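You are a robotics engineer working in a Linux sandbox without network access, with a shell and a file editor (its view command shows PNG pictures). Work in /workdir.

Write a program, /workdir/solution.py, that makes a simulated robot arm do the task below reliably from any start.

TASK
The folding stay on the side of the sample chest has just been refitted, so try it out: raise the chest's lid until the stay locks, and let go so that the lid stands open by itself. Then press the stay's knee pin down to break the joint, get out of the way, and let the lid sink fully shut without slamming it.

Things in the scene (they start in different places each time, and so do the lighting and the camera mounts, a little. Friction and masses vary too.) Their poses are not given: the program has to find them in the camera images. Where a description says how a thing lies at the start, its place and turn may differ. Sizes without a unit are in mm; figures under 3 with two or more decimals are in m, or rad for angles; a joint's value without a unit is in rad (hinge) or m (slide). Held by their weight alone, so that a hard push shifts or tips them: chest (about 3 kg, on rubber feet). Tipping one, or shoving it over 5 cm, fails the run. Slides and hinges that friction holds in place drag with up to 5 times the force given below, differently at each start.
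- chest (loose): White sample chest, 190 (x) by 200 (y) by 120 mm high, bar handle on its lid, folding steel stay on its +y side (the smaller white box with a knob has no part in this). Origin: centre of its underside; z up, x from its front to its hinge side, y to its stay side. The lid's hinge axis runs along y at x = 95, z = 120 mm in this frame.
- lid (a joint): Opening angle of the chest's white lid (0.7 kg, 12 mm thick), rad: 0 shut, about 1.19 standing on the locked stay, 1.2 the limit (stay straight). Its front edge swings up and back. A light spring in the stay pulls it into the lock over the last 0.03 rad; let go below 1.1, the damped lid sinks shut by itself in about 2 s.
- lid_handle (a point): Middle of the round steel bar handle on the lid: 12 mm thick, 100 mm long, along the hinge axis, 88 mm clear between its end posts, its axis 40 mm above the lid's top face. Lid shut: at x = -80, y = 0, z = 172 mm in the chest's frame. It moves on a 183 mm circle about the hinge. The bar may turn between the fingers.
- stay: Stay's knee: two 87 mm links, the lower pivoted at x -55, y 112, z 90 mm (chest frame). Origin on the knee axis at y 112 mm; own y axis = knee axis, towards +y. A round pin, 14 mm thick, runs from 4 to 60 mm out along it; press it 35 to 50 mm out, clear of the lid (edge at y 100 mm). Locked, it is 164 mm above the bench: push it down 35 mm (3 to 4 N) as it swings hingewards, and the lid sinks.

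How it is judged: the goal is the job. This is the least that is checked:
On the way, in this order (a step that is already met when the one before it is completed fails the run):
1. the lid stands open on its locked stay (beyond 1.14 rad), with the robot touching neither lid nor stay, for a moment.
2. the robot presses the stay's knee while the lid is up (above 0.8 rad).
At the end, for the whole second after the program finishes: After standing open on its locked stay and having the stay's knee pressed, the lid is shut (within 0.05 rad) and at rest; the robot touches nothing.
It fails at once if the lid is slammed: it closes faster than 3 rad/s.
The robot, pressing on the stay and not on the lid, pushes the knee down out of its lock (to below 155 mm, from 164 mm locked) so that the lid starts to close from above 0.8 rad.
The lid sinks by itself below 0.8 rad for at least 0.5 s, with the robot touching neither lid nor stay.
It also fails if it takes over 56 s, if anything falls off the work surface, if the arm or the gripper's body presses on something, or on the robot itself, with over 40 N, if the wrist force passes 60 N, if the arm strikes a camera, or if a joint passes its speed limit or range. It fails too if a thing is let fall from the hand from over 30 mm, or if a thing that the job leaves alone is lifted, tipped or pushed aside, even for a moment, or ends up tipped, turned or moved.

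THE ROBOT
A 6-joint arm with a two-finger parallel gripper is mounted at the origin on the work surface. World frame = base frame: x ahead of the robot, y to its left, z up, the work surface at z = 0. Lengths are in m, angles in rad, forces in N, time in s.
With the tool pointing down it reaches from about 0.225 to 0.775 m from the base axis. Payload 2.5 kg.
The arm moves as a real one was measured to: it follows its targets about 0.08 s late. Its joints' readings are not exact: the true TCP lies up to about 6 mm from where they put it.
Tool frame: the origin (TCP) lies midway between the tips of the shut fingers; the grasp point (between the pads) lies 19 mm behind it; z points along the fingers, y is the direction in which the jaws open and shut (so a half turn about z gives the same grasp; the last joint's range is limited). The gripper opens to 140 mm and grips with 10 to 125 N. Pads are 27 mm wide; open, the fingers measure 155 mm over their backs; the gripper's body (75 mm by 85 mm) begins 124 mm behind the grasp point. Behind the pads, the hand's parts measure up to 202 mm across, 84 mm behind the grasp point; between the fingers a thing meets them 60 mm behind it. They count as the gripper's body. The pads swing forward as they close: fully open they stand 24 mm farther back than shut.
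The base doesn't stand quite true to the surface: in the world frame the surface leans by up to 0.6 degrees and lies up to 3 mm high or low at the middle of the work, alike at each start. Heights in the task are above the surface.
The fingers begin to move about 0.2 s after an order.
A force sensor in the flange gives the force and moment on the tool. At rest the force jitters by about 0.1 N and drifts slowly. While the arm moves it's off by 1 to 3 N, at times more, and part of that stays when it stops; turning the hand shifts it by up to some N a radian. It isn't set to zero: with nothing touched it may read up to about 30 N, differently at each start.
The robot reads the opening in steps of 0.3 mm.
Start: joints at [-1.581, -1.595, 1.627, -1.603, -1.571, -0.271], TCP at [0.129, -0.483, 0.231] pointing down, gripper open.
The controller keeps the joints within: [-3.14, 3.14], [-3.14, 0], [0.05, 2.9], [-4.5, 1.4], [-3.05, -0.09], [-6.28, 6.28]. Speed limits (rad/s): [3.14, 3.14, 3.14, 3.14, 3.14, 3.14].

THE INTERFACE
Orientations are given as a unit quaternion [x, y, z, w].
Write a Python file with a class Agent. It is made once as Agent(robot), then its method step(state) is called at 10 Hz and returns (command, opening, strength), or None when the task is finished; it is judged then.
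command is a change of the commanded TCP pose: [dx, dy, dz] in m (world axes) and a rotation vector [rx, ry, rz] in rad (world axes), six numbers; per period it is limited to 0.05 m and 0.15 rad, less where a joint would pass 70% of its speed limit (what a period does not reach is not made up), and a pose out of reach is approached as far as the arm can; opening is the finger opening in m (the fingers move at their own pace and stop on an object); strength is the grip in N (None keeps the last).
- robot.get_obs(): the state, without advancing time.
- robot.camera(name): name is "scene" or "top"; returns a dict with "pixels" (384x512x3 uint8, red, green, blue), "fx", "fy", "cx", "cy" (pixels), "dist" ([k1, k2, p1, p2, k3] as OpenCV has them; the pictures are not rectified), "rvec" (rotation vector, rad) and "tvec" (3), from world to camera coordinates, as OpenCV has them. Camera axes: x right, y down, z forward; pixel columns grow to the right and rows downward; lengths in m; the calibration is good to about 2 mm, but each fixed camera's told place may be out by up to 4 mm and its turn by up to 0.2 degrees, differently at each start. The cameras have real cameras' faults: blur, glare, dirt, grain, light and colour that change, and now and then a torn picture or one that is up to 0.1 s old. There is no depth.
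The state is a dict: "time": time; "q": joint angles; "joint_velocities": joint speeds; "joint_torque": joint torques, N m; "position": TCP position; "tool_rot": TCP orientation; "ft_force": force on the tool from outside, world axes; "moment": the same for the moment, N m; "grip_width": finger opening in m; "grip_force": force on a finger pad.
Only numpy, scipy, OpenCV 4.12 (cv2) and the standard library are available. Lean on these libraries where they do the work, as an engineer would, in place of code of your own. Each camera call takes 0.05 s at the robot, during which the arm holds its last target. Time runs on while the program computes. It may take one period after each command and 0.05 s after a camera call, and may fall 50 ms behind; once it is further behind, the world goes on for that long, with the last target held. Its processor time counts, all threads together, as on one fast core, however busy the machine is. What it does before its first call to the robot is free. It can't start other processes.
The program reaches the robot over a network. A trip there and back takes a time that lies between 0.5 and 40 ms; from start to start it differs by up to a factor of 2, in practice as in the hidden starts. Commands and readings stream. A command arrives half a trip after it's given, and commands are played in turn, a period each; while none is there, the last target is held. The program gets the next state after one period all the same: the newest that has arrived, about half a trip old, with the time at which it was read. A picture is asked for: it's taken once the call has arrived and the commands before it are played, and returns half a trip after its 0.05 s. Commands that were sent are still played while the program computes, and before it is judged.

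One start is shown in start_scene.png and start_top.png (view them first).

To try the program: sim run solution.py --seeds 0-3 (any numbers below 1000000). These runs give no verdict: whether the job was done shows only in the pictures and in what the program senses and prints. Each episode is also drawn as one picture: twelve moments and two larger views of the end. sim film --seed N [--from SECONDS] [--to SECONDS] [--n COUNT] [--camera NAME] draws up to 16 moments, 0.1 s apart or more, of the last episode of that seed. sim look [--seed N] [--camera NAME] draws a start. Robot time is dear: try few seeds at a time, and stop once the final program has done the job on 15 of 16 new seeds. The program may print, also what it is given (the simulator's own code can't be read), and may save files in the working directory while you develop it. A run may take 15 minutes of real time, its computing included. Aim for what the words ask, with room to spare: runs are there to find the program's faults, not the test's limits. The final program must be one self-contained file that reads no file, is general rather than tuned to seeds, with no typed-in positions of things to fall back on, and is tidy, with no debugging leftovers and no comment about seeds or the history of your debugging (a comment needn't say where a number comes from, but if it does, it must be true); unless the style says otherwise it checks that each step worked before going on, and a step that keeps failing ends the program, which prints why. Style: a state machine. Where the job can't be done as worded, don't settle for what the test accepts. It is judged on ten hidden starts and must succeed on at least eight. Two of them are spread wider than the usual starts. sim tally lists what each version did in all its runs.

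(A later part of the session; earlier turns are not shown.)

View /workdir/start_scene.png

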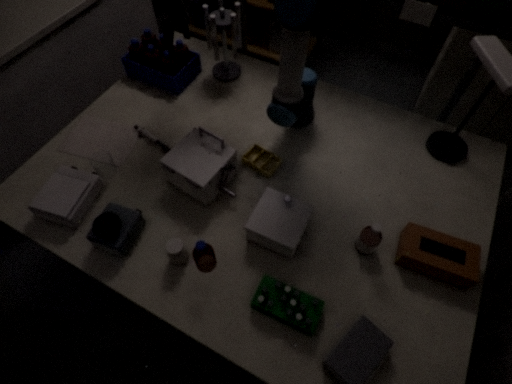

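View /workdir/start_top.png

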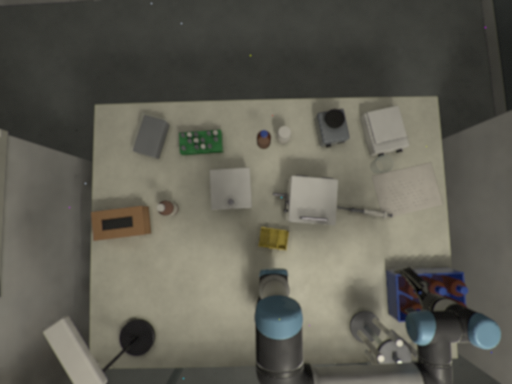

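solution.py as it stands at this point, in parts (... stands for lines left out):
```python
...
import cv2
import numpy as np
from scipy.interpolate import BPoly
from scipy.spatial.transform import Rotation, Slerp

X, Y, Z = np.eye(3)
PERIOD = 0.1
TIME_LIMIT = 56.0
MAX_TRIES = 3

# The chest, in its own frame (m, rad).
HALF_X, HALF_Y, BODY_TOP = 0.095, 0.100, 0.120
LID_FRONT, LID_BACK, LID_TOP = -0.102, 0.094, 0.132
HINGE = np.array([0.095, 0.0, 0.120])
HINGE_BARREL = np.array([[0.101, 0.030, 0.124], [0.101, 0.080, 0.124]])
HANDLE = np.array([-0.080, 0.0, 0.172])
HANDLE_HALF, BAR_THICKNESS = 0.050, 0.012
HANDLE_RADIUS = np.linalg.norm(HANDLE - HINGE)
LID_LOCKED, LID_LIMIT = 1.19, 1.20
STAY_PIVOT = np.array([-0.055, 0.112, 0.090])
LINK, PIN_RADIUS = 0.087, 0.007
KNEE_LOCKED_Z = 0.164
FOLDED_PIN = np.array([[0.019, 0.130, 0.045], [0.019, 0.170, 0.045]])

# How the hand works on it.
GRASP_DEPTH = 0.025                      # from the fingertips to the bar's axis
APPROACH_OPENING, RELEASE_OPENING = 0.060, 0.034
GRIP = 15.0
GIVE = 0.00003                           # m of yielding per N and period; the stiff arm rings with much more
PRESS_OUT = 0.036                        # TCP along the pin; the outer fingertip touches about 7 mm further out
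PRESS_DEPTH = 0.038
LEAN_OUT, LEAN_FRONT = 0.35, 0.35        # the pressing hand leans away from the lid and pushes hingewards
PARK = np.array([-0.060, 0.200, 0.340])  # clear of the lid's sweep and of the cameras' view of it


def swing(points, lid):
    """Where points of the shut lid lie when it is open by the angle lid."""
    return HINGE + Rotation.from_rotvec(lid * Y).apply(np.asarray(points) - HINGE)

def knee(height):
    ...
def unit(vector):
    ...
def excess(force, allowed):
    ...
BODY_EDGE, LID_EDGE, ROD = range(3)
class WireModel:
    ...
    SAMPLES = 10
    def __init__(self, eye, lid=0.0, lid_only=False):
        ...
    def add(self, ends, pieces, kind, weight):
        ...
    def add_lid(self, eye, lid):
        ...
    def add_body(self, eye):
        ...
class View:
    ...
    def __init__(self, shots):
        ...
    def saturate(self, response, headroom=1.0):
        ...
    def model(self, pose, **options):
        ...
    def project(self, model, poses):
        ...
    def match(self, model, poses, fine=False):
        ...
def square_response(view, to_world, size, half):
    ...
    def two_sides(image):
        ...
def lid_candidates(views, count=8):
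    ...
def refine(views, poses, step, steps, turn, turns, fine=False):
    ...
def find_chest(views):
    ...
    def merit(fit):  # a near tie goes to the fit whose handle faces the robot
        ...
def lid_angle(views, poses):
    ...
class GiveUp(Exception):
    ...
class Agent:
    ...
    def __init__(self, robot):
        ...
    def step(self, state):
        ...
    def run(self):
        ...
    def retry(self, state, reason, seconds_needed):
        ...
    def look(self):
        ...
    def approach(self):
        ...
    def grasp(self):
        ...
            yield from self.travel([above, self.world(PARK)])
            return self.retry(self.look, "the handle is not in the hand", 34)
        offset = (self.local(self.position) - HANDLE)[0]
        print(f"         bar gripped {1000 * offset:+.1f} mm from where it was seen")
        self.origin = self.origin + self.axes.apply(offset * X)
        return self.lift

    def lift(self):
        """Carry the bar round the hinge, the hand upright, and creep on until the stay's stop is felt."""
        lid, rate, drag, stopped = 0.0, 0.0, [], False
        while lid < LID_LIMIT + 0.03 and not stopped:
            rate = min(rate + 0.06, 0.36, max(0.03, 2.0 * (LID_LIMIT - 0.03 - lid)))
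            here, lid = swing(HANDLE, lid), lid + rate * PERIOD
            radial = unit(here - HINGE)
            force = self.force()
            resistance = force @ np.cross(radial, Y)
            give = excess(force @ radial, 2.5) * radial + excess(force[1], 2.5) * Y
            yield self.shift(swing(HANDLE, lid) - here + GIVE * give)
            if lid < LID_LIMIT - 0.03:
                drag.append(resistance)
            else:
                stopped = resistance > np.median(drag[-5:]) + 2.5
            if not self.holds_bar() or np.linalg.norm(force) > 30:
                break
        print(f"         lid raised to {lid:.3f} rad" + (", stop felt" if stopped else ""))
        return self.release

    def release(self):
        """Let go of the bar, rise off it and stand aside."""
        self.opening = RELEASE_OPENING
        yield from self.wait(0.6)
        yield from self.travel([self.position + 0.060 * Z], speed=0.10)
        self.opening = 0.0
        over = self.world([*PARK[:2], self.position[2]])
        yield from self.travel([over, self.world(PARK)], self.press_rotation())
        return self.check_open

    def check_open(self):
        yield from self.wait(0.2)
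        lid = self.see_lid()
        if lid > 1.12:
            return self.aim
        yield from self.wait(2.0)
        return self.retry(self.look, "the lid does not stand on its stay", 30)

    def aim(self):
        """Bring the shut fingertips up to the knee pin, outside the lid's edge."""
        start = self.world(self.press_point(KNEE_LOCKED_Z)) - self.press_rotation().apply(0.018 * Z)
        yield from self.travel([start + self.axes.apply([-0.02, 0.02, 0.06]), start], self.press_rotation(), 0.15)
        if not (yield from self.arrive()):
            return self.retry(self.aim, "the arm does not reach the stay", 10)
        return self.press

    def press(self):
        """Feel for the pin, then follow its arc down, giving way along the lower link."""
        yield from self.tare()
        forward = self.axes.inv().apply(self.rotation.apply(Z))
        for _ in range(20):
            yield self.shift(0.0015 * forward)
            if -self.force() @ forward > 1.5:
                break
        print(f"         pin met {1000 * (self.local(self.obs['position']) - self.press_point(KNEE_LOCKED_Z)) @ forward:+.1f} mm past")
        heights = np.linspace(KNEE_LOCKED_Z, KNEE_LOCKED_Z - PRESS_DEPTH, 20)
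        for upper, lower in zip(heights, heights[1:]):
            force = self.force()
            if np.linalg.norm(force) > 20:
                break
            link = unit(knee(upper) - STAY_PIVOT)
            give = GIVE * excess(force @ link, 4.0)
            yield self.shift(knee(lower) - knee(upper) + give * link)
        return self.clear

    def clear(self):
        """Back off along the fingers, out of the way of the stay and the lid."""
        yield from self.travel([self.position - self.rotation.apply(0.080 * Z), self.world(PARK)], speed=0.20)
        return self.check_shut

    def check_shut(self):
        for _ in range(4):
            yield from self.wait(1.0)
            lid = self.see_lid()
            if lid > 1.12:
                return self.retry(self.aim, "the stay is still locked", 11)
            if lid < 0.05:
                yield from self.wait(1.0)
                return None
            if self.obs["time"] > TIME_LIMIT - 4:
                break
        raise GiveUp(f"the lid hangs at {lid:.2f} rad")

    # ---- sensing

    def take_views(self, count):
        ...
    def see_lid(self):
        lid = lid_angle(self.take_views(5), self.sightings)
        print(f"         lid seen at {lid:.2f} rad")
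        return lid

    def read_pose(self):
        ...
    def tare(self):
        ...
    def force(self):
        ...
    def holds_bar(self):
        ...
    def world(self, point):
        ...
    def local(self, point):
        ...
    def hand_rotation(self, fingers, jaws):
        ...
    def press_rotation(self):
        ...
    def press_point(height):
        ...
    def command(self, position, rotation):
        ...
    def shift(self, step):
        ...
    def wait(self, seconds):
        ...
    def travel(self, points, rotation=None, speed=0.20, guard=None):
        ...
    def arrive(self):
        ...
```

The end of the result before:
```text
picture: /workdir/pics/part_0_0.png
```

```bash
cd /workdir; cat > dev/kin.py <<'E'
import numpy as np,pickle,cv2
from scipy.spatial.transform import Rotation as R
from scipy.optimize import least_squares
np.set_printoptions(precision=3,suppress=True,linewidth=200)
D=[.1625,0,0,.1333,.0997,.0996];A=[0,-.425,-.3922,0,0,0];AL=[np.pi/2,0,0,np.pi/2,-np.pi/2,0]
def fk(q):
    T=np.diag([-1.,-1,1,1]);out=[]
    for t,d,a,al in zip(q,D,A,AL):
        c,s,ca,sa=np.cos(t),np.sin(t),np.cos(al),np.sin(al)
        T=T@np.array([[c,-s*ca,s*sa,a*c],[s,c*ca,-c*sa,a*s],[0,sa,ca,d],[0,0,0,1]]);out.append(T)
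    return out
if __name__=='__main__':
    L=pickle.load(open('dev/r_001.pkl','rb'))['log']
    for l in L[::50]:
        s=l['st'];T=fk(s['q'])[-1];print(s['q'],T[:3,:3].T@(s['position']-T[:3,3]),R.from_matrix(T[:3,:3].T@R.from_quat(s['tool_rot']).as_matrix()).as_rotvec())
    d=pickle.load(open('dev/g_000.pkl','rb'))
    P=[];
    for n in('scene','top'):
        c=d[n][0];K=np.array([[c['fx'],0,c['cx']],[0,c['fy'],c['cy']],[0,0,1]]);P.append(K@np.c_[cv2.Rodrigues(c['rvec'])[0],c['tvec']])
    for a,b in [((485,43),(61,314)),((505,39),(37,327)),((454,150),(131,339)),((231,8),(392,350))]:
        x=cv2.triangulatePoints(P[0],P[1],np.array(a,float),np.array(b,float))[:,0];x/=x[3];print(x[:3],[(p@x)[:2]/(p@x)[2] for p in P])
    cv2.imwrite('dev/t.png',cv2.resize(np.hstack([np.clip(np.mean([x['pixels'] for x in d[n]],0)*g,0,255)[:,:,::-1] for n,g in(('scene',2.2),('top',1))]),None,fx=2,fy=2))
E
python3 dev/kin.py
```

View /workdir/dev/t.png

View /workdir/pics/part_0_0.png

```text
[-1.581 -1.595  1.627 -1.603 -1.571 -0.271] [-0.001 -0.     0.244] [ 0.     0.    -1.571]
[ 0.05  -1.71   1.828 -1.689 -1.571  1.517] [-0.     0.001  0.244] [ 0.    -0.    -1.571]
[ 0.06  -1.504  1.47  -1.535 -1.572  1.526] [-0.     0.001  0.244] [ 0.    -0.    -1.571]
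[ 0.065 -1.286  1.029 -1.313 -1.571  1.531] [-0.     0.001  0.244] [ 0.    -0.    -1.571]
[ 0.611 -1.449  1.742 -2.005 -2.028  0.533] [-0.     0.     0.243] [ 0.    -0.    -1.571]
[ 0.736 -1.469  1.336 -1.517 -2.041  0.672] [-0.     0.     0.244] [ 0.     0.    -1.571]
[0.216 0.474 0.644] [array([489.44 ,  41.844]), array([ 68.002, 312.143])]
[0.194 0.509 0.656] [array([511.369,  37.039]), array([ 47.139, 324.444])]
[-0.099  0.614  0.038] [array([453.355, 150.091]), array([130.049, 339.269])]
[ 0.006 -0.357  0.384] [array([229.767,   7.816]), array([389.806, 351.228])]
[ WARN:0@0.286] global loadsave.cpp:1063 imwrite_ Unsupported depth image for selected encoder is fallbacked to CV_8U.
```

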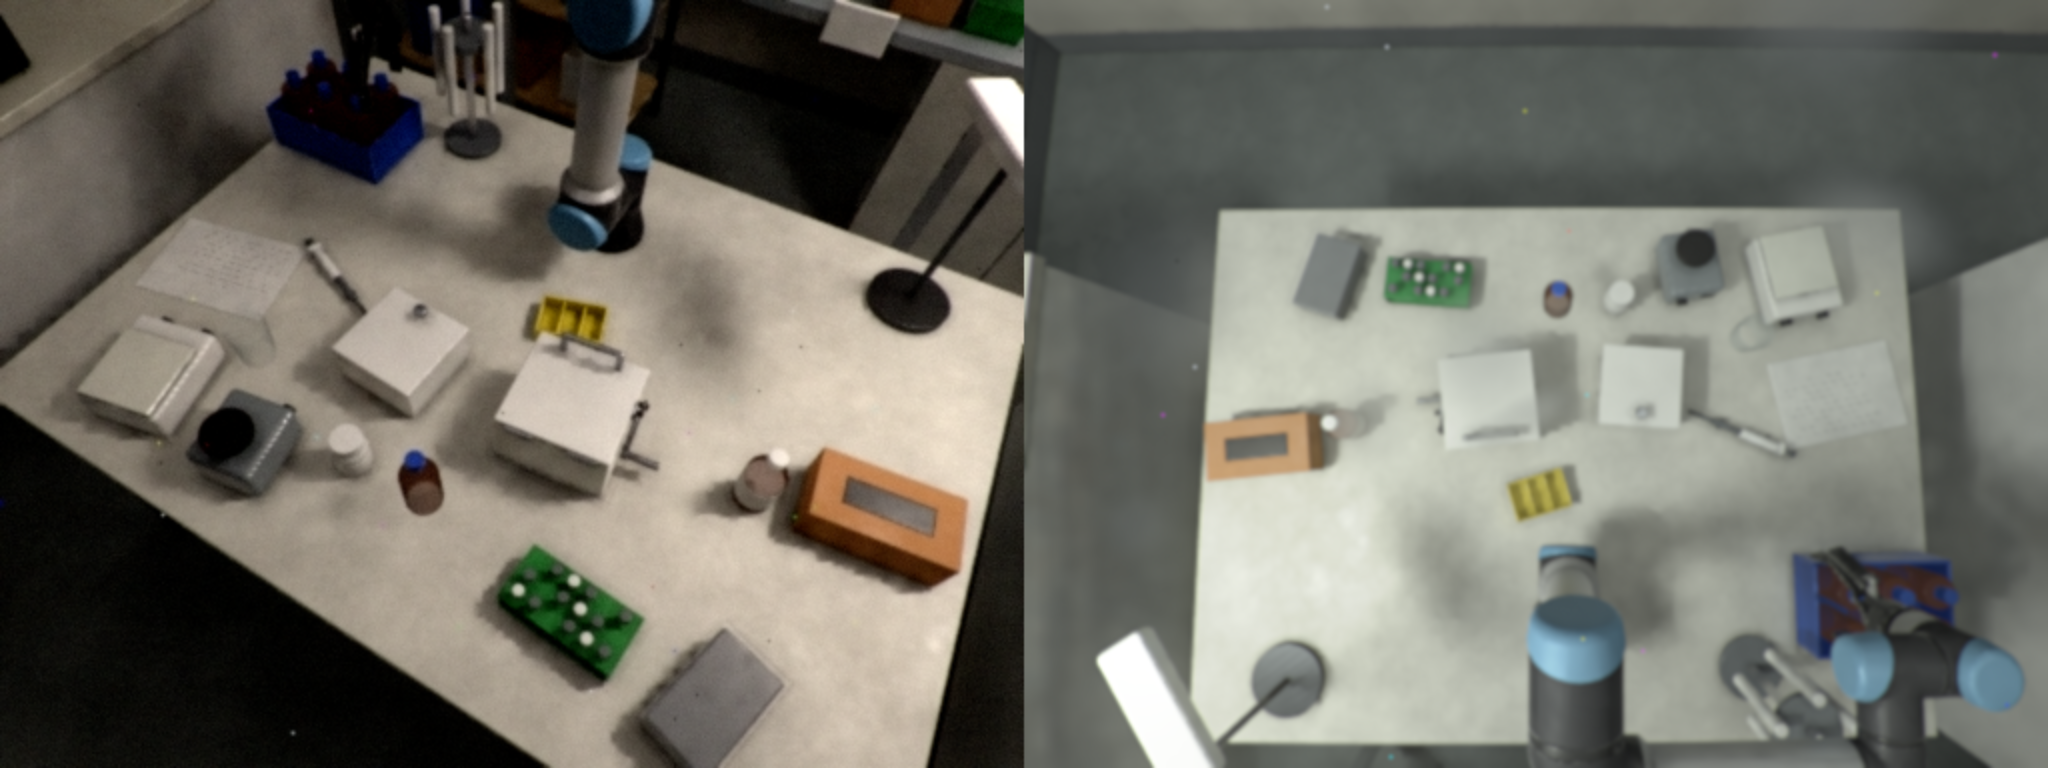

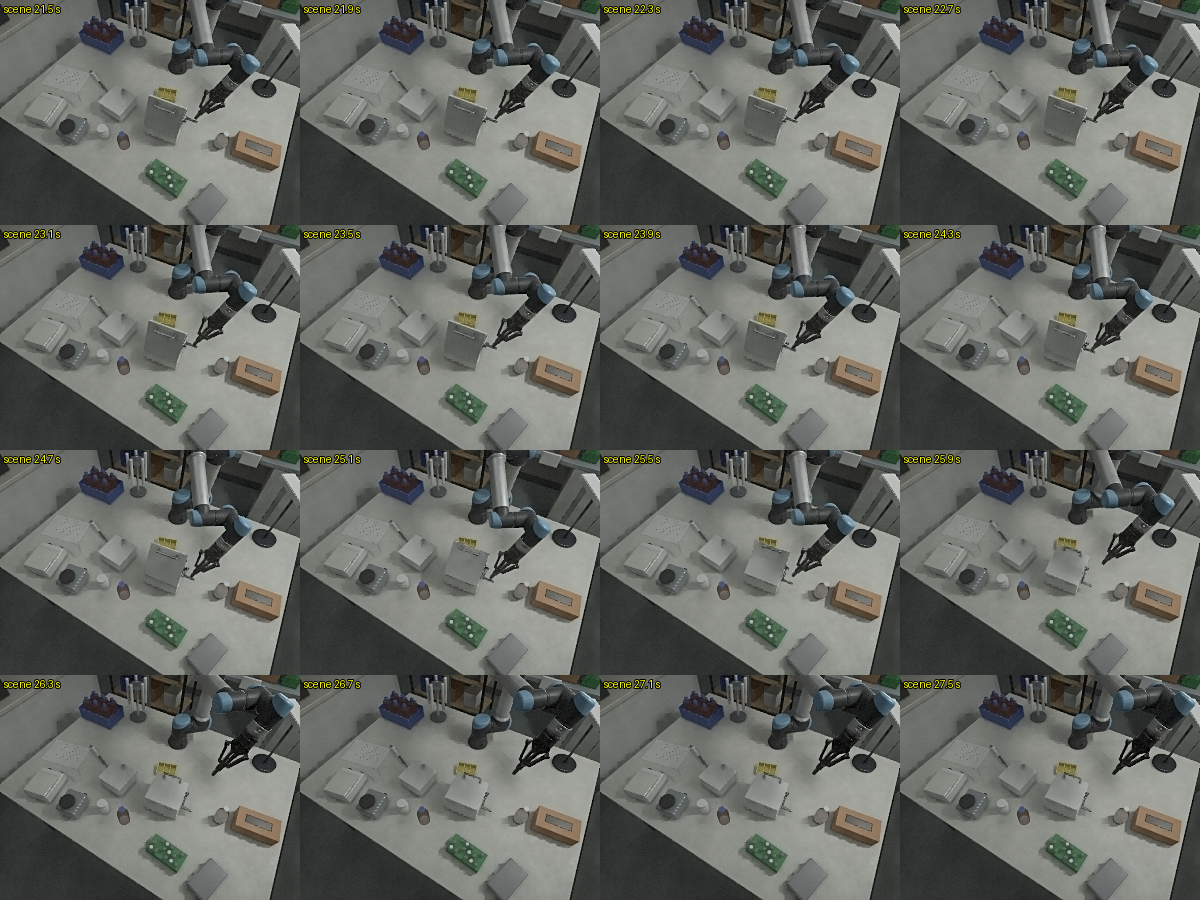

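```bash
cd /workdir; cat > dev/lamp.py <<'E'
import sys,pickle; sys.path.insert(0,'.')
from solution import *
np.set_printoptions(precision=3,suppress=True,linewidth=200)
d=pickle.load(open('dev/g_000.pkl','rb'))
def tri(d,a,b):
    P=[];u=[]
    for n,p in zip(('scene','top'),(a,b)):
        c=d[n][0];K=np.array([[c['fx'],0,c['cx']],[0,c['fy'],c['cy']],[0,0,1]]);P.append(K@np.c_[cv2.Rodrigues(c['rvec'])[0],c['tvec']])
        u.append(cv2.undistortPoints(np.array([[p]],float),K,c['dist'],P=K).ravel())
    x=cv2.triangulatePoints(*P,*u)[:,0];x/=x[3];print(x[:3],[(p@x)[:2]/(p@x)[2]-v for p,v in zip(P,u)])
for a,b in [((485,39),(59.5,314)),((505,39),(36.5,330)),((454,150),(131,339))]: tri(d,a,b)
out=[]
for k in (0,5,7,9,12,13):
    d=pickle.load(open(f'dev/g_{k:03d}.pkl','rb'))
    a=np.clip(np.mean([x['pixels'] for x in d['scene']],0)*2,0,255)[0:180,400:512,::-1]
    out.append(cv2.resize(a,None,fx=3,fy=3).astype('uint8'))
cv2.imwrite('dev/t.png',np.hstack(out))
E
python3 dev/lamp.py; sim look --seed 5 --camera top
```

View /workdir/dev/t.png

```text
[0.216 0.473 0.658] [array([ 5.229, -1.431]), array([ 8.296, -2.204])]
[0.183 0.516 0.657] [array([ 7.851, -2.579]), array([12.507, -3.233])]
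[-0.108  0.621  0.035] [array([-0.34,  0.05]), array([-0.502,  0.143])]
picture: /workdir/pics/look_2.png
```

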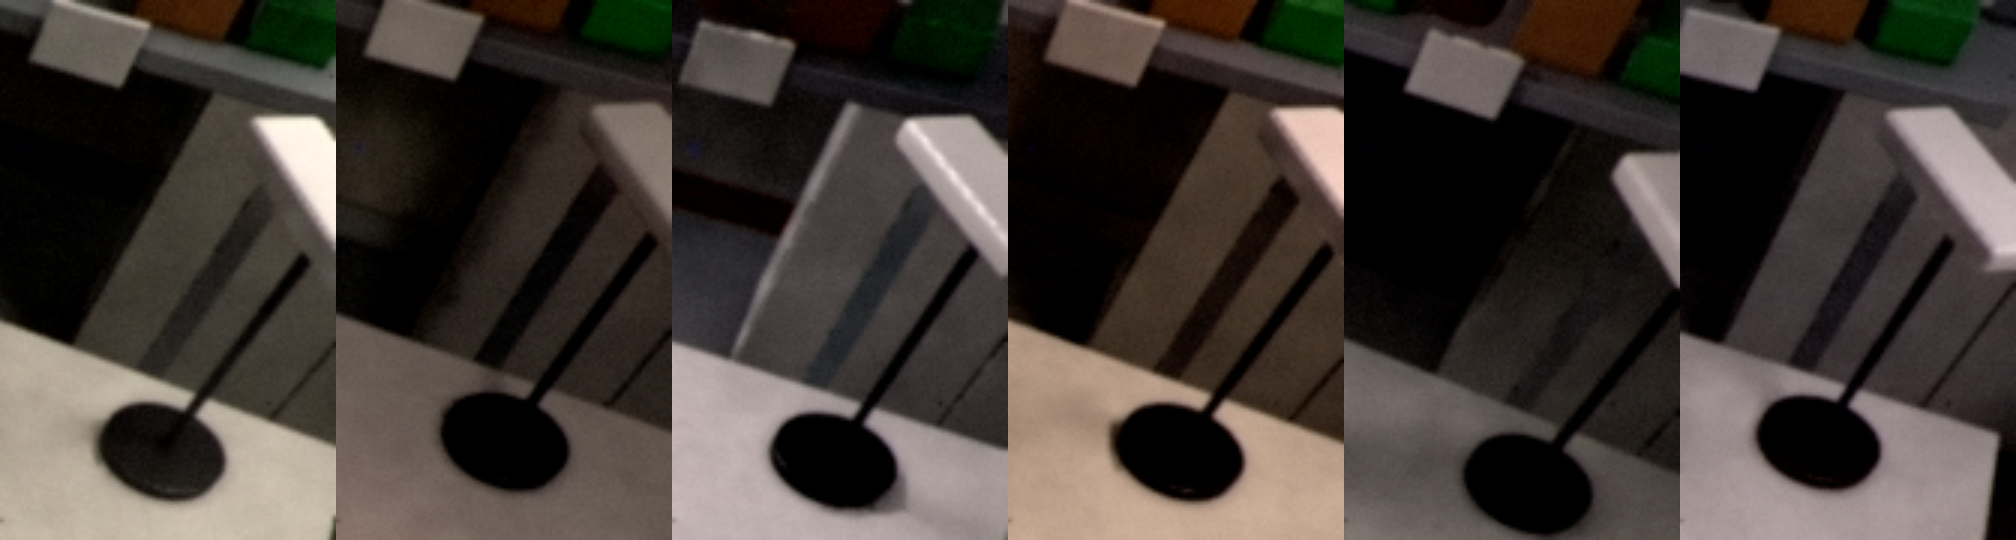

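```bash
cd /workdir; cat >> dev/lamp.py <<'E'
d=pickle.load(open('dev/g_013.pkl','rb'))
im=d['top'][0]['pixels'][290:384,20:140,1]; m=(im>125)
import cv2
cv2.imwrite('dev/t.png',cv2.resize(d['top'][0]['pixels'][284:384,20:140,::-1],None,fx=6,fy=6))
for b in [(71,314),(73,316)]: tri(d,(507.5,85),b)
tri(d,(469,37),(108,383))
E
python3 dev/lamp.py
```

View /workdir/dev/t.png

```text
[0.216 0.473 0.658] [array([ 5.229, -1.431]), array([ 8.296, -2.204])]
[0.183 0.516 0.657] [array([ 7.851, -2.579]), array([12.507, -3.233])]
[-0.108  0.621  0.035] [array([-0.34,  0.05]), array([-0.502,  0.143])]
[0.151 0.609 0.51 ] [array([-1.241,  0.3  ]), array([-1.918,  0.336])]
[0.143 0.61  0.504] [array([-1.891,  0.442]), array([-2.943,  0.501])]
[-0.039  0.491  0.51 ] [array([ 0.227, -0.052]), array([ 0.401, -0.088])]
```

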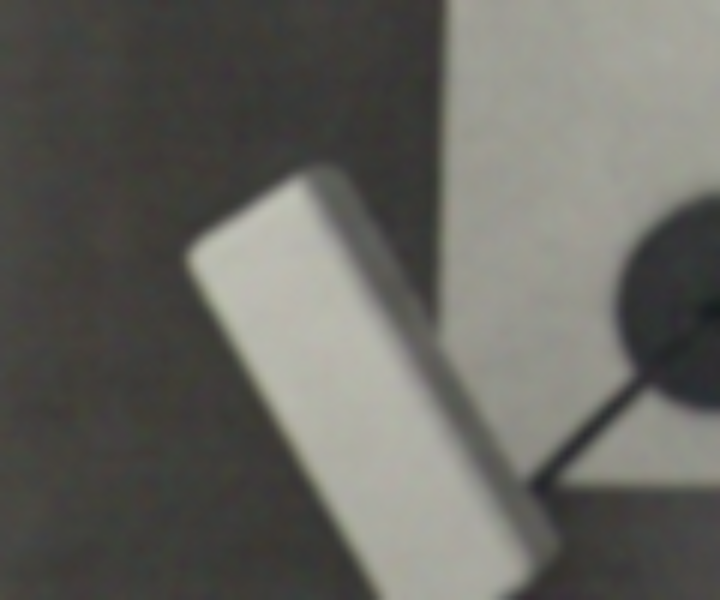

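```bash
cd /workdir; cat > dev/sweep.py <<'E'
import sys,itertools; sys.path[:0]=['.','dev']
from kin import *
import solution as S
OFF=R.from_rotvec([0,0,-np.pi/2]).as_matrix()
def ik(p,rot,q0):
    def f(q):
        T=fk(q)[-1];return np.r_[T[:3,3]+.244*T[:3,2]-p,.3*R.from_matrix(T[:3,:3]@OFF@rot.as_matrix().T).as_rotvec()]
    r=least_squares(f,q0,bounds=([-3.14,-3.14,.05,-4.5,-3.05,-6.28],[3.14,0,2.9,1.4,-.09,6.28]),max_nfev=40);return r.x,np.linalg.norm(r.fun)
lamp=np.linspace([-.04,.49,.495],[.15,.61,.495],10)
rows=[]
for x,y,yaw in itertools.product((.40,.44,.52,.61,.66),(-.32,-.2,-.1,.1,.31,.37),(-.8,-.55,0,.6,.8)):
    if np.hypot(x,y)>.70 or np.hypot(x,y)<.45: continue
    a=S.Agent(None);a.origin=np.array([x,y,0]);a.axes=R.from_rotvec([0,0,yaw]);a.rotation=R.from_quat([.793,-.609,0,0])
    a.rotation=up=a.hand_rotation(-S.Z,S.X);pr=a.press_rotation()
    q=np.array([np.arctan2(y,x)-.3,-1.6,1.7,-1.7,-1.57,1.2]);out=[]
    for n,p,r in [('grasp',S.HANDLE-.025*S.Z,up),('open',[.081,0,.283],up),('off',[.081,0,.33],up),('park',S.PARK,pr),('pre',[-.02,.155,.19],pr),('end',[.02,.148,.135],pr)]:
        q,e=ik(a.world(np.array(p)),r,q);T=fk(q);c=[t[:3,3] for t in T]
        pts=[(c[4]-.06*T[4][:3,2],.04),(c[4],.045),(c[5],.045),(c[3],.045),(c[3]-.06*T[3][:3,2],.04),(c[5]+.07*T[5][:3,2],.055),(c[2],.05)]
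        cl=min(np.linalg.norm(lamp-p_,axis=1).min()-r_ for p_,r_ in pts)
        if e>.001 or cl<.07 or q[2]>2.45 or q[2]<.3 or not -2.6<q[4]<-.6: out.append(f'{n}: err {e*1000:.0f} lamp {cl:.3f} q3 {q[2]:.2f} q5 {q[4]:.2f}')
    if out: print(x,y,yaw,out)
E
python3 dev/sweep.py
```

```text
0.4 -0.32 0.6 ['end: err 0 lamp 0.495 q3 2.46 q5 -1.14']
0.4 0.31 -0.8 ['park: err 48 lamp 0.243 q3 0.05 q5 -1.92']
0.4 0.31 -0.55 ['park: err 22 lamp 0.205 q3 0.05 q5 -1.97']
0.4 0.37 -0.8 ['park: err 76 lamp 0.212 q3 0.05 q5 -1.91']
0.4 0.37 -0.55 ['park: err 52 lamp 0.174 q3 0.05 q5 -1.96']
0.4 0.37 0 ['pre: err 0 lamp 0.040 q3 1.21 q5 -2.04']
0.4 0.37 0.6 ['park: err 0 lamp 0.030 q3 1.37 q5 -2.03', 'pre: err 0 lamp 0.030 q3 1.75 q5 -2.02', 'end: err 0 lamp 0.023 q3 1.77 q5 -2.01']
0.4 0.37 0.8 ['park: err 0 lamp 0.060 q3 1.57 q5 -2.00', 'pre: err 0 lamp 0.063 q3 1.91 q5 -1.97', 'end: err 0 lamp 0.052 q3 1.93 q5 -1.96']
0.44 -0.2 0.6 ['park: err 3 lamp 0.382 q3 1.83 q5 -1.11', 'end: err 37 lamp 0.395 q3 2.09 q5 -1.27']
0.44 -0.2 0.8 ['end: err 0 lamp 0.432 q3 2.49 q5 -1.14']
0.44 -0.1 0.6 ['end: err 0 lamp 0.378 q3 2.52 q5 -1.50']
0.44 -0.1 0.8 ['park: err 25 lamp 0.376 q3 1.81 q5 -1.16', 'end: err 22 lamp 0.320 q3 2.18 q5 -1.20']
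0.44 0.31 -0.8 ['park: err 61 lamp 0.254 q3 0.05 q5 -1.94']
0.44 0.31 -0.55 ['park: err 34 lamp 0.215 q3 0.05 q5 -1.98']
0.44 0.37 -0.8 ['park: err 88 lamp 0.223 q3 0.05 q5 -1.93', 'pre: err 6 lamp 0.242 q3 0.05 q5 -1.92']
0.44 0.37 -0.55 ['park: err 63 lamp 0.183 q3 0.05 q5 -1.98']
0.44 0.37 0 ['pre: err 0 lamp 0.068 q3 1.15 q5 -2.04']
0.44 0.37 0.6 ['park: err 0 lamp 0.051 q3 1.36 q5 -2.03', 'pre: err 0 lamp 0.051 q3 1.72 q5 -2.01', 'end: err 0 lamp 0.043 q3 1.74 q5 -2.00']
0.52 -0.1 0.8 ['end: err 0 lamp 0.424 q3 2.45 q5 -1.36']
0.52 0.1 -0.8 ['park: err 7 lamp 0.402 q3 0.05 q5 -2.00']
0.52 0.31 -0.8 ['park: err 89 lamp 0.277 q3 0.05 q5 -1.97', 'pre: err 10 lamp 0.313 q3 0.05 q5 -1.96']
0.52 0.31 -0.55 ['park: err 58 lamp 0.237 q3 0.05 q5 -2.01']
0.52 0.37 -0.8 ['park: err 114 lamp 0.246 q3 0.05 q5 -1.96', 'pre: err 37 lamp 0.280 q3 0.05 q5 -1.95', 'end: err 17 lamp 0.320 q3 0.05 q5 -1.95']
0.52 0.37 -0.55 ['park: err 85 lamp 0.205 q3 0.05 q5 -2.00', 'pre: err 12 lamp 0.237 q3 0.05 q5 -1.99', 'end: err 0 lamp 0.275 q3 0.25 q5 -2.00']
0.52 0.37 0 ['park: err 0 lamp 0.159 q3 0.05 q5 -2.04']
0.61 -0.32 -0.8 ['off: err 9 lamp 0.924 q3 0.05 q5 -1.57']
0.61 -0.32 -0.55 ['off: err 11 lamp 0.916 q3 0.05 q5 -1.57']
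0.61 -0.32 0 ['off: err 7 lamp 0.896 q3 0.05 q5 -1.57']
0.61 -0.1 -0.8 ['park: err 0 lamp 0.549 q3 0.30 q5 -2.04']
0.61 0.1 -0.8 ['park: err 47 lamp 0.424 q3 0.05 q5 -2.02']
0.61 0.1 -0.55 ['park: err 7 lamp 0.390 q3 0.05 q5 -2.04']
0.61 0.31 -0.8 ['park: err 122 lamp 0.305 q3 0.05 q5 -1.99', 'pre: err 49 lamp 0.351 q3 0.05 q5 -1.98', 'end: err 33 lamp 0.393 q3 0.05 q5 -1.99']
0.61 0.31 -0.55 ['park: err 88 lamp 0.266 q3 0.05 q5 -2.03', 'pre: err 20 lamp 0.313 q3 0.05 q5 -2.02', 'end: err 8 lamp 0.355 q3 0.05 q5 -2.02']
0.61 0.31 0 ['off: err 4 lamp 0.500 q3 0.05 q5 -1.57', 'park: err 0 lamp 0.212 q3 0.29 q5 -2.05']
0.61 0.31 0.6 ['off: err 8 lamp 0.467 q3 0.05 q5 -1.57']
0.61 0.31 0.8 ['off: err 7 lamp 0.456 q3 0.05 q5 -1.57']
0.66 -0.2 -0.8 ['off: err 7 lamp 0.865 q3 0.05 q5 -1.57', 'park: err 4 lamp 0.628 q3 0.05 q5 -2.05']
0.66 -0.2 -0.55 ['off: err 10 lamp 0.856 q3 0.05 q5 -1.57']
0.66 -0.2 0 ['off: err 10 lamp 0.832 q3 0.05 q5 -1.57']
0.66 -0.2 0.6 ['off: err 0 lamp 0.803 q3 0.22 q5 -1.57']
0.66 -0.1 -0.8 ['park: err 20 lamp 0.562 q3 0.05 q5 -2.05']
0.66 -0.1 -0.55 ['off: err 0 lamp 0.796 q3 0.22 q5 -1.57']
0.66 -0.1 0 ['off: err 0 lamp 0.773 q3 0.11 q5 -1.57']
0.66 0.1 -0.8 ['park: err 69 lamp 0.436 q3 0.05 q5 -2.03', 'pre: err 1 lamp 0.496 q3 0.05 q5 -2.02']
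0.66 0.1 -0.55 ['park: err 28 lamp 0.403 q3 0.05 q5 -2.05']
0.66 0.1 0 ['off: err 0 lamp 0.646 q3 0.11 q5 -1.57']
0.66 0.1 0.6 ['off: err 0 lamp 0.611 q3 0.25 q5 -1.57']
```

```bash
cd /workdir; python3 - <<'E'
s=open('solution.py').read()
def rep(a,b):
    global s
    assert a in s,a
    s=s.replace(a,b)
rep("LEAN_OUT, LEAN_FRONT = 0.35, 0.35 ","LEAN_OUT, LEAN_FRONT = 0.30, 0.28 ")
rep("PARK = np.array([-0.060, 0.200, 0.340])  # clear of the lid's sweep and of the cameras' view of it",
"OVER_LID = 0.335                         # fingertip height that clears the open lid\nPARK = np.array([-0.050, 0.160, 0.225])  # beside the chest, clear of the lid's and the stay's sweep")
a=s.index("    def lift(self)"); b=s.index("    def check_shut")
s=s[:a]+'''    def lift(self):
        """Carry the bar round the hinge, the hand upright, and creep on until the stay's stop is felt."""
        lid, rate, drag = 0.0, 0.0, []
        while lid < LID_LIMIT + 0.04:
            bar, force = swing(HANDLE, lid), self.force()
            radial = unit(bar - HINGE)
            resistance = force @ np.cross(radial, Y)
            if lid < LID_LIMIT - 0.005:
                drag.append(resistance)
            elif resistance > np.median(drag[-7:]) + 2.0:
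                print(f"         stop felt at {lid:.3f} rad")
                yield self.shift(-0.0015 * np.cross(Y, radial))
                break
            if not self.holds_bar() or np.linalg.norm(force) > 25:
                print(f"         the handle slipped or jammed at {lid:.2f} rad")
                break
            rate = min(rate + 0.05, 0.30, max(0.03, 2.0 * (LID_LIMIT - 0.01 - lid)))
            lid += rate * PERIOD
            roll = rate * PERIOD * BAR_THICKNESS / 2 * Z  # as it turns, the bar rolls towards the fingertips
            give = excess(force @ radial, 2.0) * radial + excess(force[1], 2.0) * Y
            yield self.shift(swing(HANDLE, lid) - bar + roll + GIVE * give)
        return self.release

    def release(self):
        """Let go of the bar, rise off it and come down beside the chest by way of the lid's front."""
        self.opening = RELEASE_OPENING
        yield from self.wait(0.6)
        if self.obs["grip_width"] < RELEASE_OPENING - 0.005:
            return self.retry(self.release, "the fingers do not open", 20)
        off = self.local(self.position)
        off[2] = OVER_LID
        yield from self.travel([self.world(off)], self.hand_rotation(unit(0.15 * X - Z), X), 0.08)
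        self.opening = 0.0
        way = [[-0.080, 0.0, OVER_LID + 0.010], [-0.070, PARK[1], OVER_LID - 0.020], PARK]
        yield from self.travel(self.world(way), self.press_rotation(), 0.15)
        return self.check_open

    def check_open(self):
        yield from self.wait(0.3)
        lid = self.see_lid()
        if lid > STANDING:
            return self.aim
        if lid > SHUT:
            yield from self.wait(0.7)
            return self.retry(self.check_open, "the lid is neither standing nor shut", 14)
        return self.retry(self.approach, "the lid did not stay up", 29)

    def aim(self):
        """Bring the shut fingertips up to the knee pin, outside the lid's edge."""
        rotation = self.press_rotation()
        start = self.world(self.press_point(KNEE_LOCKED_Z)) - rotation.apply(STAND_OFF * Z)
        yield from self.travel([start], rotation, 0.06)
        if not (yield from self.arrive()):
            return self.retry(self.aim, "the arm does not reach the stay", 10)
        return self.press

    def press(self):
        """Feel for the pin, then follow its arc down, giving way along the lower link."""
        yield from self.tare()
        forward, pad = self.axes.inv().apply(self.rotation.apply(Z)), self.obs["grip_force"]
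        for reach in np.arange(0.0, 2 * STAND_OFF, 0.0015):
            if self.obs["grip_force"] > pad + 0.3 or -self.force() @ forward > 2.2:
                print(f"         pin met after {1000 * reach:.0f} mm")
                break
            yield self.shift(0.0015 * forward)
        heights = np.linspace(KNEE_LOCKED_Z, KNEE_LOCKED_Z - PRESS_DEPTH, 15)
        for upper, lower in zip(heights, heights[1:]):
            force = self.force()
            if np.linalg.norm(force) > 20:
                print("         the knee does not give")
                break
            link = unit(knee(upper) - STAY_PIVOT)
            yield self.shift(knee(lower) - knee(upper) + GIVE * excess(force @ link, 4.0) * link)
        return self.clear

    def clear(self):
        """Back off along the fingers, out of the way of the stay and the lid."""
        yield from self.travel([self.position - self.rotation.apply(0.060 * Z), self.world(PARK)], speed=0.15)
        return self.check_shut

'''+s[b:]
rep("if lid > 1.12:","if lid > STANDING:"); rep("if lid < 0.05:","if lid < SHUT:")
rep("PRESS_DEPTH = 0.038\n","PRESS_DEPTH = 0.035\nSTAND_OFF = 0.018                        # the fingertips start feeling for the pin this far from it\n")
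rep("MAX_TRIES = 3\n","MAX_TRIES = 3\nSTANDING, SHUT = 1.09, 0.05  # lid angles, as the cameras see them\n")
rep("self.take_views(5)","self.take_views(7)")
rep("LID_LOCKED, LID_LIMIT = 1.19, 1.20","LID_LIMIT = 1.20")
rep("HANDLE_RADIUS = np.linalg.norm(HANDLE - HINGE)\n","")
open('solution.py','w').write(s)
E
cat > dev/sweep.py <<'E'
import sys,itertools; sys.path[:0]=['.','dev']
from kin import *
import solution as S
from multiprocessing import Pool
OFF=R.from_rotvec([0,0,-np.pi/2]).as_matrix()
def ik(p,rot,q):
    q=q.copy()
    for _ in range(25):
        Ts=fk(q);T=Ts[-1];tip=T[:3,3]+.244*T[:3,2]
        e=np.r_[p-tip,R.from_matrix(rot.as_matrix()@(T[:3,:3]@OFF).T).as_rotvec()]
        if np.linalg.norm(e)<1e-5: break
        F=[np.eye(4)]+Ts[:5];J=np.array([np.r_[np.cross(f[:3,2],tip-f[:3,3]),f[:3,2]] for f in F]).T
        q+=np.clip(np.linalg.solve(J.T@J+1e-5*np.eye(6),J.T@e),-.2,.2);q[2]=max(q[2],.05)
    return q,np.linalg.norm(e)
lamp=np.linspace([-.04,.49,.495],[.15,.61,.495],10)
def one(arg):
    r,b,yaw=arg;x,y=r*np.cos(b),r*np.sin(b)
    a=S.Agent(None);a.origin=np.array([x,y,0]);a.axes=R.from_rotvec([0,0,yaw]);a.rotation=R.from_quat([.793,-.609,0,0]);a.position=np.array([.129,-.483,.231])
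    q=np.array([-1.581,-1.595,1.627,-1.603,-1.571,-.271]);out=[]
    for n in 'approach down lift release aim press clear'.split():
        g=a.travel([a.world(S.HANDLE-.025*S.Z)]) if n=='down' else getattr(a,n)()
        E,V,C,EX=0,0,9,9
        while True:
            a.obs=dict(time=0,position=a.position,tool_rot=a.rotation.as_quat(),ft_force=np.zeros(3),grip_force=0,grip_width=.012 if n=='lift' else .034)
            if next(g,None) is None: break
            q2,e=ik(a.position,a.rotation,q);V=max(V,abs(q2-q).max()*10);q=q2;E=max(E,e)
            T=fk(q);c=[t[:3,3] for t in T]
            pts=[(c[4]-.06*T[4][:3,2],.04),(c[4],.045),(c[5],.045),(c[3],.045),(c[3]-.06*T[3][:3,2],.04),(c[5]+.07*T[5][:3,2],.055),(c[2],.05),(c[1]+.138*T[1][:3,2],.08)]
            C=min(C,min(np.linalg.norm(lamp-p_,axis=1).min()-r_ for p_,r_ in pts));EX=min(EX,c[1][0])
        if E>.001 or V>2 or C<.06 or EX<-.25: out.append(f'{n}: err {E*1000:.0f} v {V:.1f} lamp {C:.3f} elbow {EX:.2f}')
    return f'{arg} {out}' if out else None
for o in Pool(4).map(one,list(itertools.product((.47,.51,.63,.67),(-.6,-.2,.2,.57,.68),(-.8,-.55,0,.6,.8)))):
    if o: print(o)
E
OMP_NUM_THREADS=1 python3 dev/sweep.py
```

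```text
(0.47, -0.2, 0.6) ['release: err 0 v 1.2 lamp 0.176 elbow -0.28', 'aim: err 0 v 0.4 lamp 0.199 elbow -0.28', 'press: err 0 v 0.2 lamp 0.231 elbow -0.27', 'clear: err 0 v 0.9 lamp 0.198 elbow -0.28']
(0.47, -0.2, 0.8) ['aim: err 0 v 0.5 lamp 0.090 elbow -0.25', 'press: err 0 v 0.2 lamp 0.145 elbow -0.25', 'clear: err 0 v 1.1 lamp 0.088 elbow -0.26']
(0.47, 0.2, -0.8) ['approach: err 0 v 2.1 lamp 0.232 elbow -0.11']
(0.47, 0.2, -0.55) ['approach: err 0 v 2.0 lamp 0.226 elbow -0.12']
(0.47, 0.2, 0.8) ['release: err 0 v 1.0 lamp 0.274 elbow -0.27', 'aim: err 0 v 0.3 lamp 0.314 elbow -0.27', 'clear: err 0 v 0.8 lamp 0.311 elbow -0.27']
(0.47, 0.57, -0.8) ['approach: err 0 v 2.3 lamp 0.211 elbow -0.14']
(0.47, 0.57, -0.55) ['approach: err 0 v 2.2 lamp 0.207 elbow -0.15']
(0.47, 0.68, -0.8) ['approach: err 0 v 2.4 lamp 0.204 elbow -0.15']
(0.47, 0.68, -0.55) ['approach: err 0 v 2.3 lamp 0.199 elbow -0.16']
(0.47, 0.68, 0) ['approach: err 0 v 2.1 lamp 0.188 elbow -0.18', 'release: err 0 v 0.7 lamp 0.059 elbow -0.03', 'aim: err 0 v 0.2 lamp 0.060 elbow 0.05', 'clear: err 0 v 0.5 lamp 0.059 elbow 0.05']
(0.51, -0.2, 0.6) ['release: err 0 v 1.2 lamp 0.196 elbow -0.26', 'aim: err 0 v 0.3 lamp 0.208 elbow -0.25', 'clear: err 0 v 0.8 lamp 0.207 elbow -0.26']
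(0.51, 0.2, -0.8) ['approach: err 0 v 2.1 lamp 0.248 elbow -0.09']
(0.51, 0.57, -0.8) ['approach: err 0 v 2.3 lamp 0.223 elbow -0.12']
(0.51, 0.57, -0.55) ['approach: err 0 v 2.1 lamp 0.219 elbow -0.13']
(0.51, 0.68, -0.8) ['approach: err 0 v 2.3 lamp 0.214 elbow -0.14']
(0.51, 0.68, -0.55) ['approach: err 0 v 2.2 lamp 0.210 elbow -0.14']
(0.51, 0.68, 0) ['approach: err 0 v 2.0 lamp 0.203 elbow -0.15']
(0.63, 0.57, -0.8) ['approach: err 0 v 2.1 lamp 0.249 elbow -0.08', 'release: err 3171 v 17.6 lamp 0.222 elbow 0.14', 'aim: err 3133 v 2.0 lamp 0.643 elbow 0.15', 'press: err 3129 v 2.0 lamp 0.643 elbow 0.15', 'clear: err 3133 v 2.0 lamp 0.643 elbow 0.15']
(0.63, 0.57, -0.55) ['release: err 3159 v 14.4 lamp 0.199 elbow 0.14', 'aim: err 3159 v 2.0 lamp 0.624 elbow 0.28', 'press: err 3157 v 2.0 lamp 0.624 elbow 0.28', 'clear: err 3159 v 2.0 lamp 0.624 elbow 0.28']
(0.63, 0.68, -0.8) ['approach: err 0 v 2.1 lamp 0.236 elbow -0.10', 'release: err 3149 v 33.0 lamp 0.202 elbow 0.13', 'aim: err 3149 v 2.0 lamp 0.674 elbow 0.18', 'press: err 3145 v 2.0 lamp 0.674 elbow 0.18', 'clear: err 3149 v 2.0 lamp 0.674 elbow 0.18']
(0.63, 0.68, -0.55) ['approach: err 0 v 2.1 lamp 0.234 elbow -0.10', 'release: err 3164 v 16.5 lamp 0.178 elbow 0.14', 'aim: err 3120 v 2.0 lamp 0.615 elbow 0.16', 'press: err 3117 v 2.0 lamp 0.615 elbow 0.16', 'clear: err 3120 v 2.0 lamp 0.615 elbow 0.16']
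(0.67, 0.2, -0.8) ['release: err 3178 v 15.3 lamp 0.318 elbow 0.17', 'aim: err 3162 v 2.0 lamp 0.681 elbow 0.17', 'press: err 3159 v 2.0 lamp 0.681 elbow 0.17', 'clear: err 3162 v 2.0 lamp 0.681 elbow 0.17']
(0.67, 0.57, -0.8) ['approach: err 0 v 2.1 lamp 0.243 elbow -0.08', 'release: err 3162 v 38.0 lamp 0.236 elbow -0.13', 'aim: err 3151 v 2.0 lamp 0.652 elbow 0.20', 'press: err 3152 v 2.0 lamp 0.652 elbow 0.20', 'clear: err 3153 v 2.0 lamp 0.652 elbow 0.20']
(0.67, 0.57, -0.55) ['release: err 3167 v 14.0 lamp 0.216 elbow 0.19', 'aim: err 3126 v 2.0 lamp 0.628 elbow 0.19', 'press: err 3124 v 2.0 lamp 0.628 elbow 0.19', 'clear: err 3126 v 2.0 lamp 0.628 elbow 0.19']
(0.67, 0.68, -0.8) ['approach: err 0 v 2.1 lamp 0.226 elbow -0.09', 'release: err 3153 v 18.6 lamp 0.209 elbow 0.17', 'aim: err 3119 v 2.0 lamp 0.586 elbow 0.21', 'press: err 3115 v 2.0 lamp 0.586 elbow 0.21', 'clear: err 3119 v 2.0 lamp 0.586 elbow 0.21']
(0.67, 0.68, -0.55) ['approach: err 0 v 2.0 lamp 0.235 elbow -0.10', 'release: err 3172 v 17.6 lamp 0.193 elbow 0.14', 'aim: err 3122 v 2.0 lamp 0.622 elbow 0.14', 'press: err 3119 v 2.0 lamp 0.622 elbow 0.14', 'clear: err 3122 v 2.0 lamp 0.622 elbow 0.14']
```

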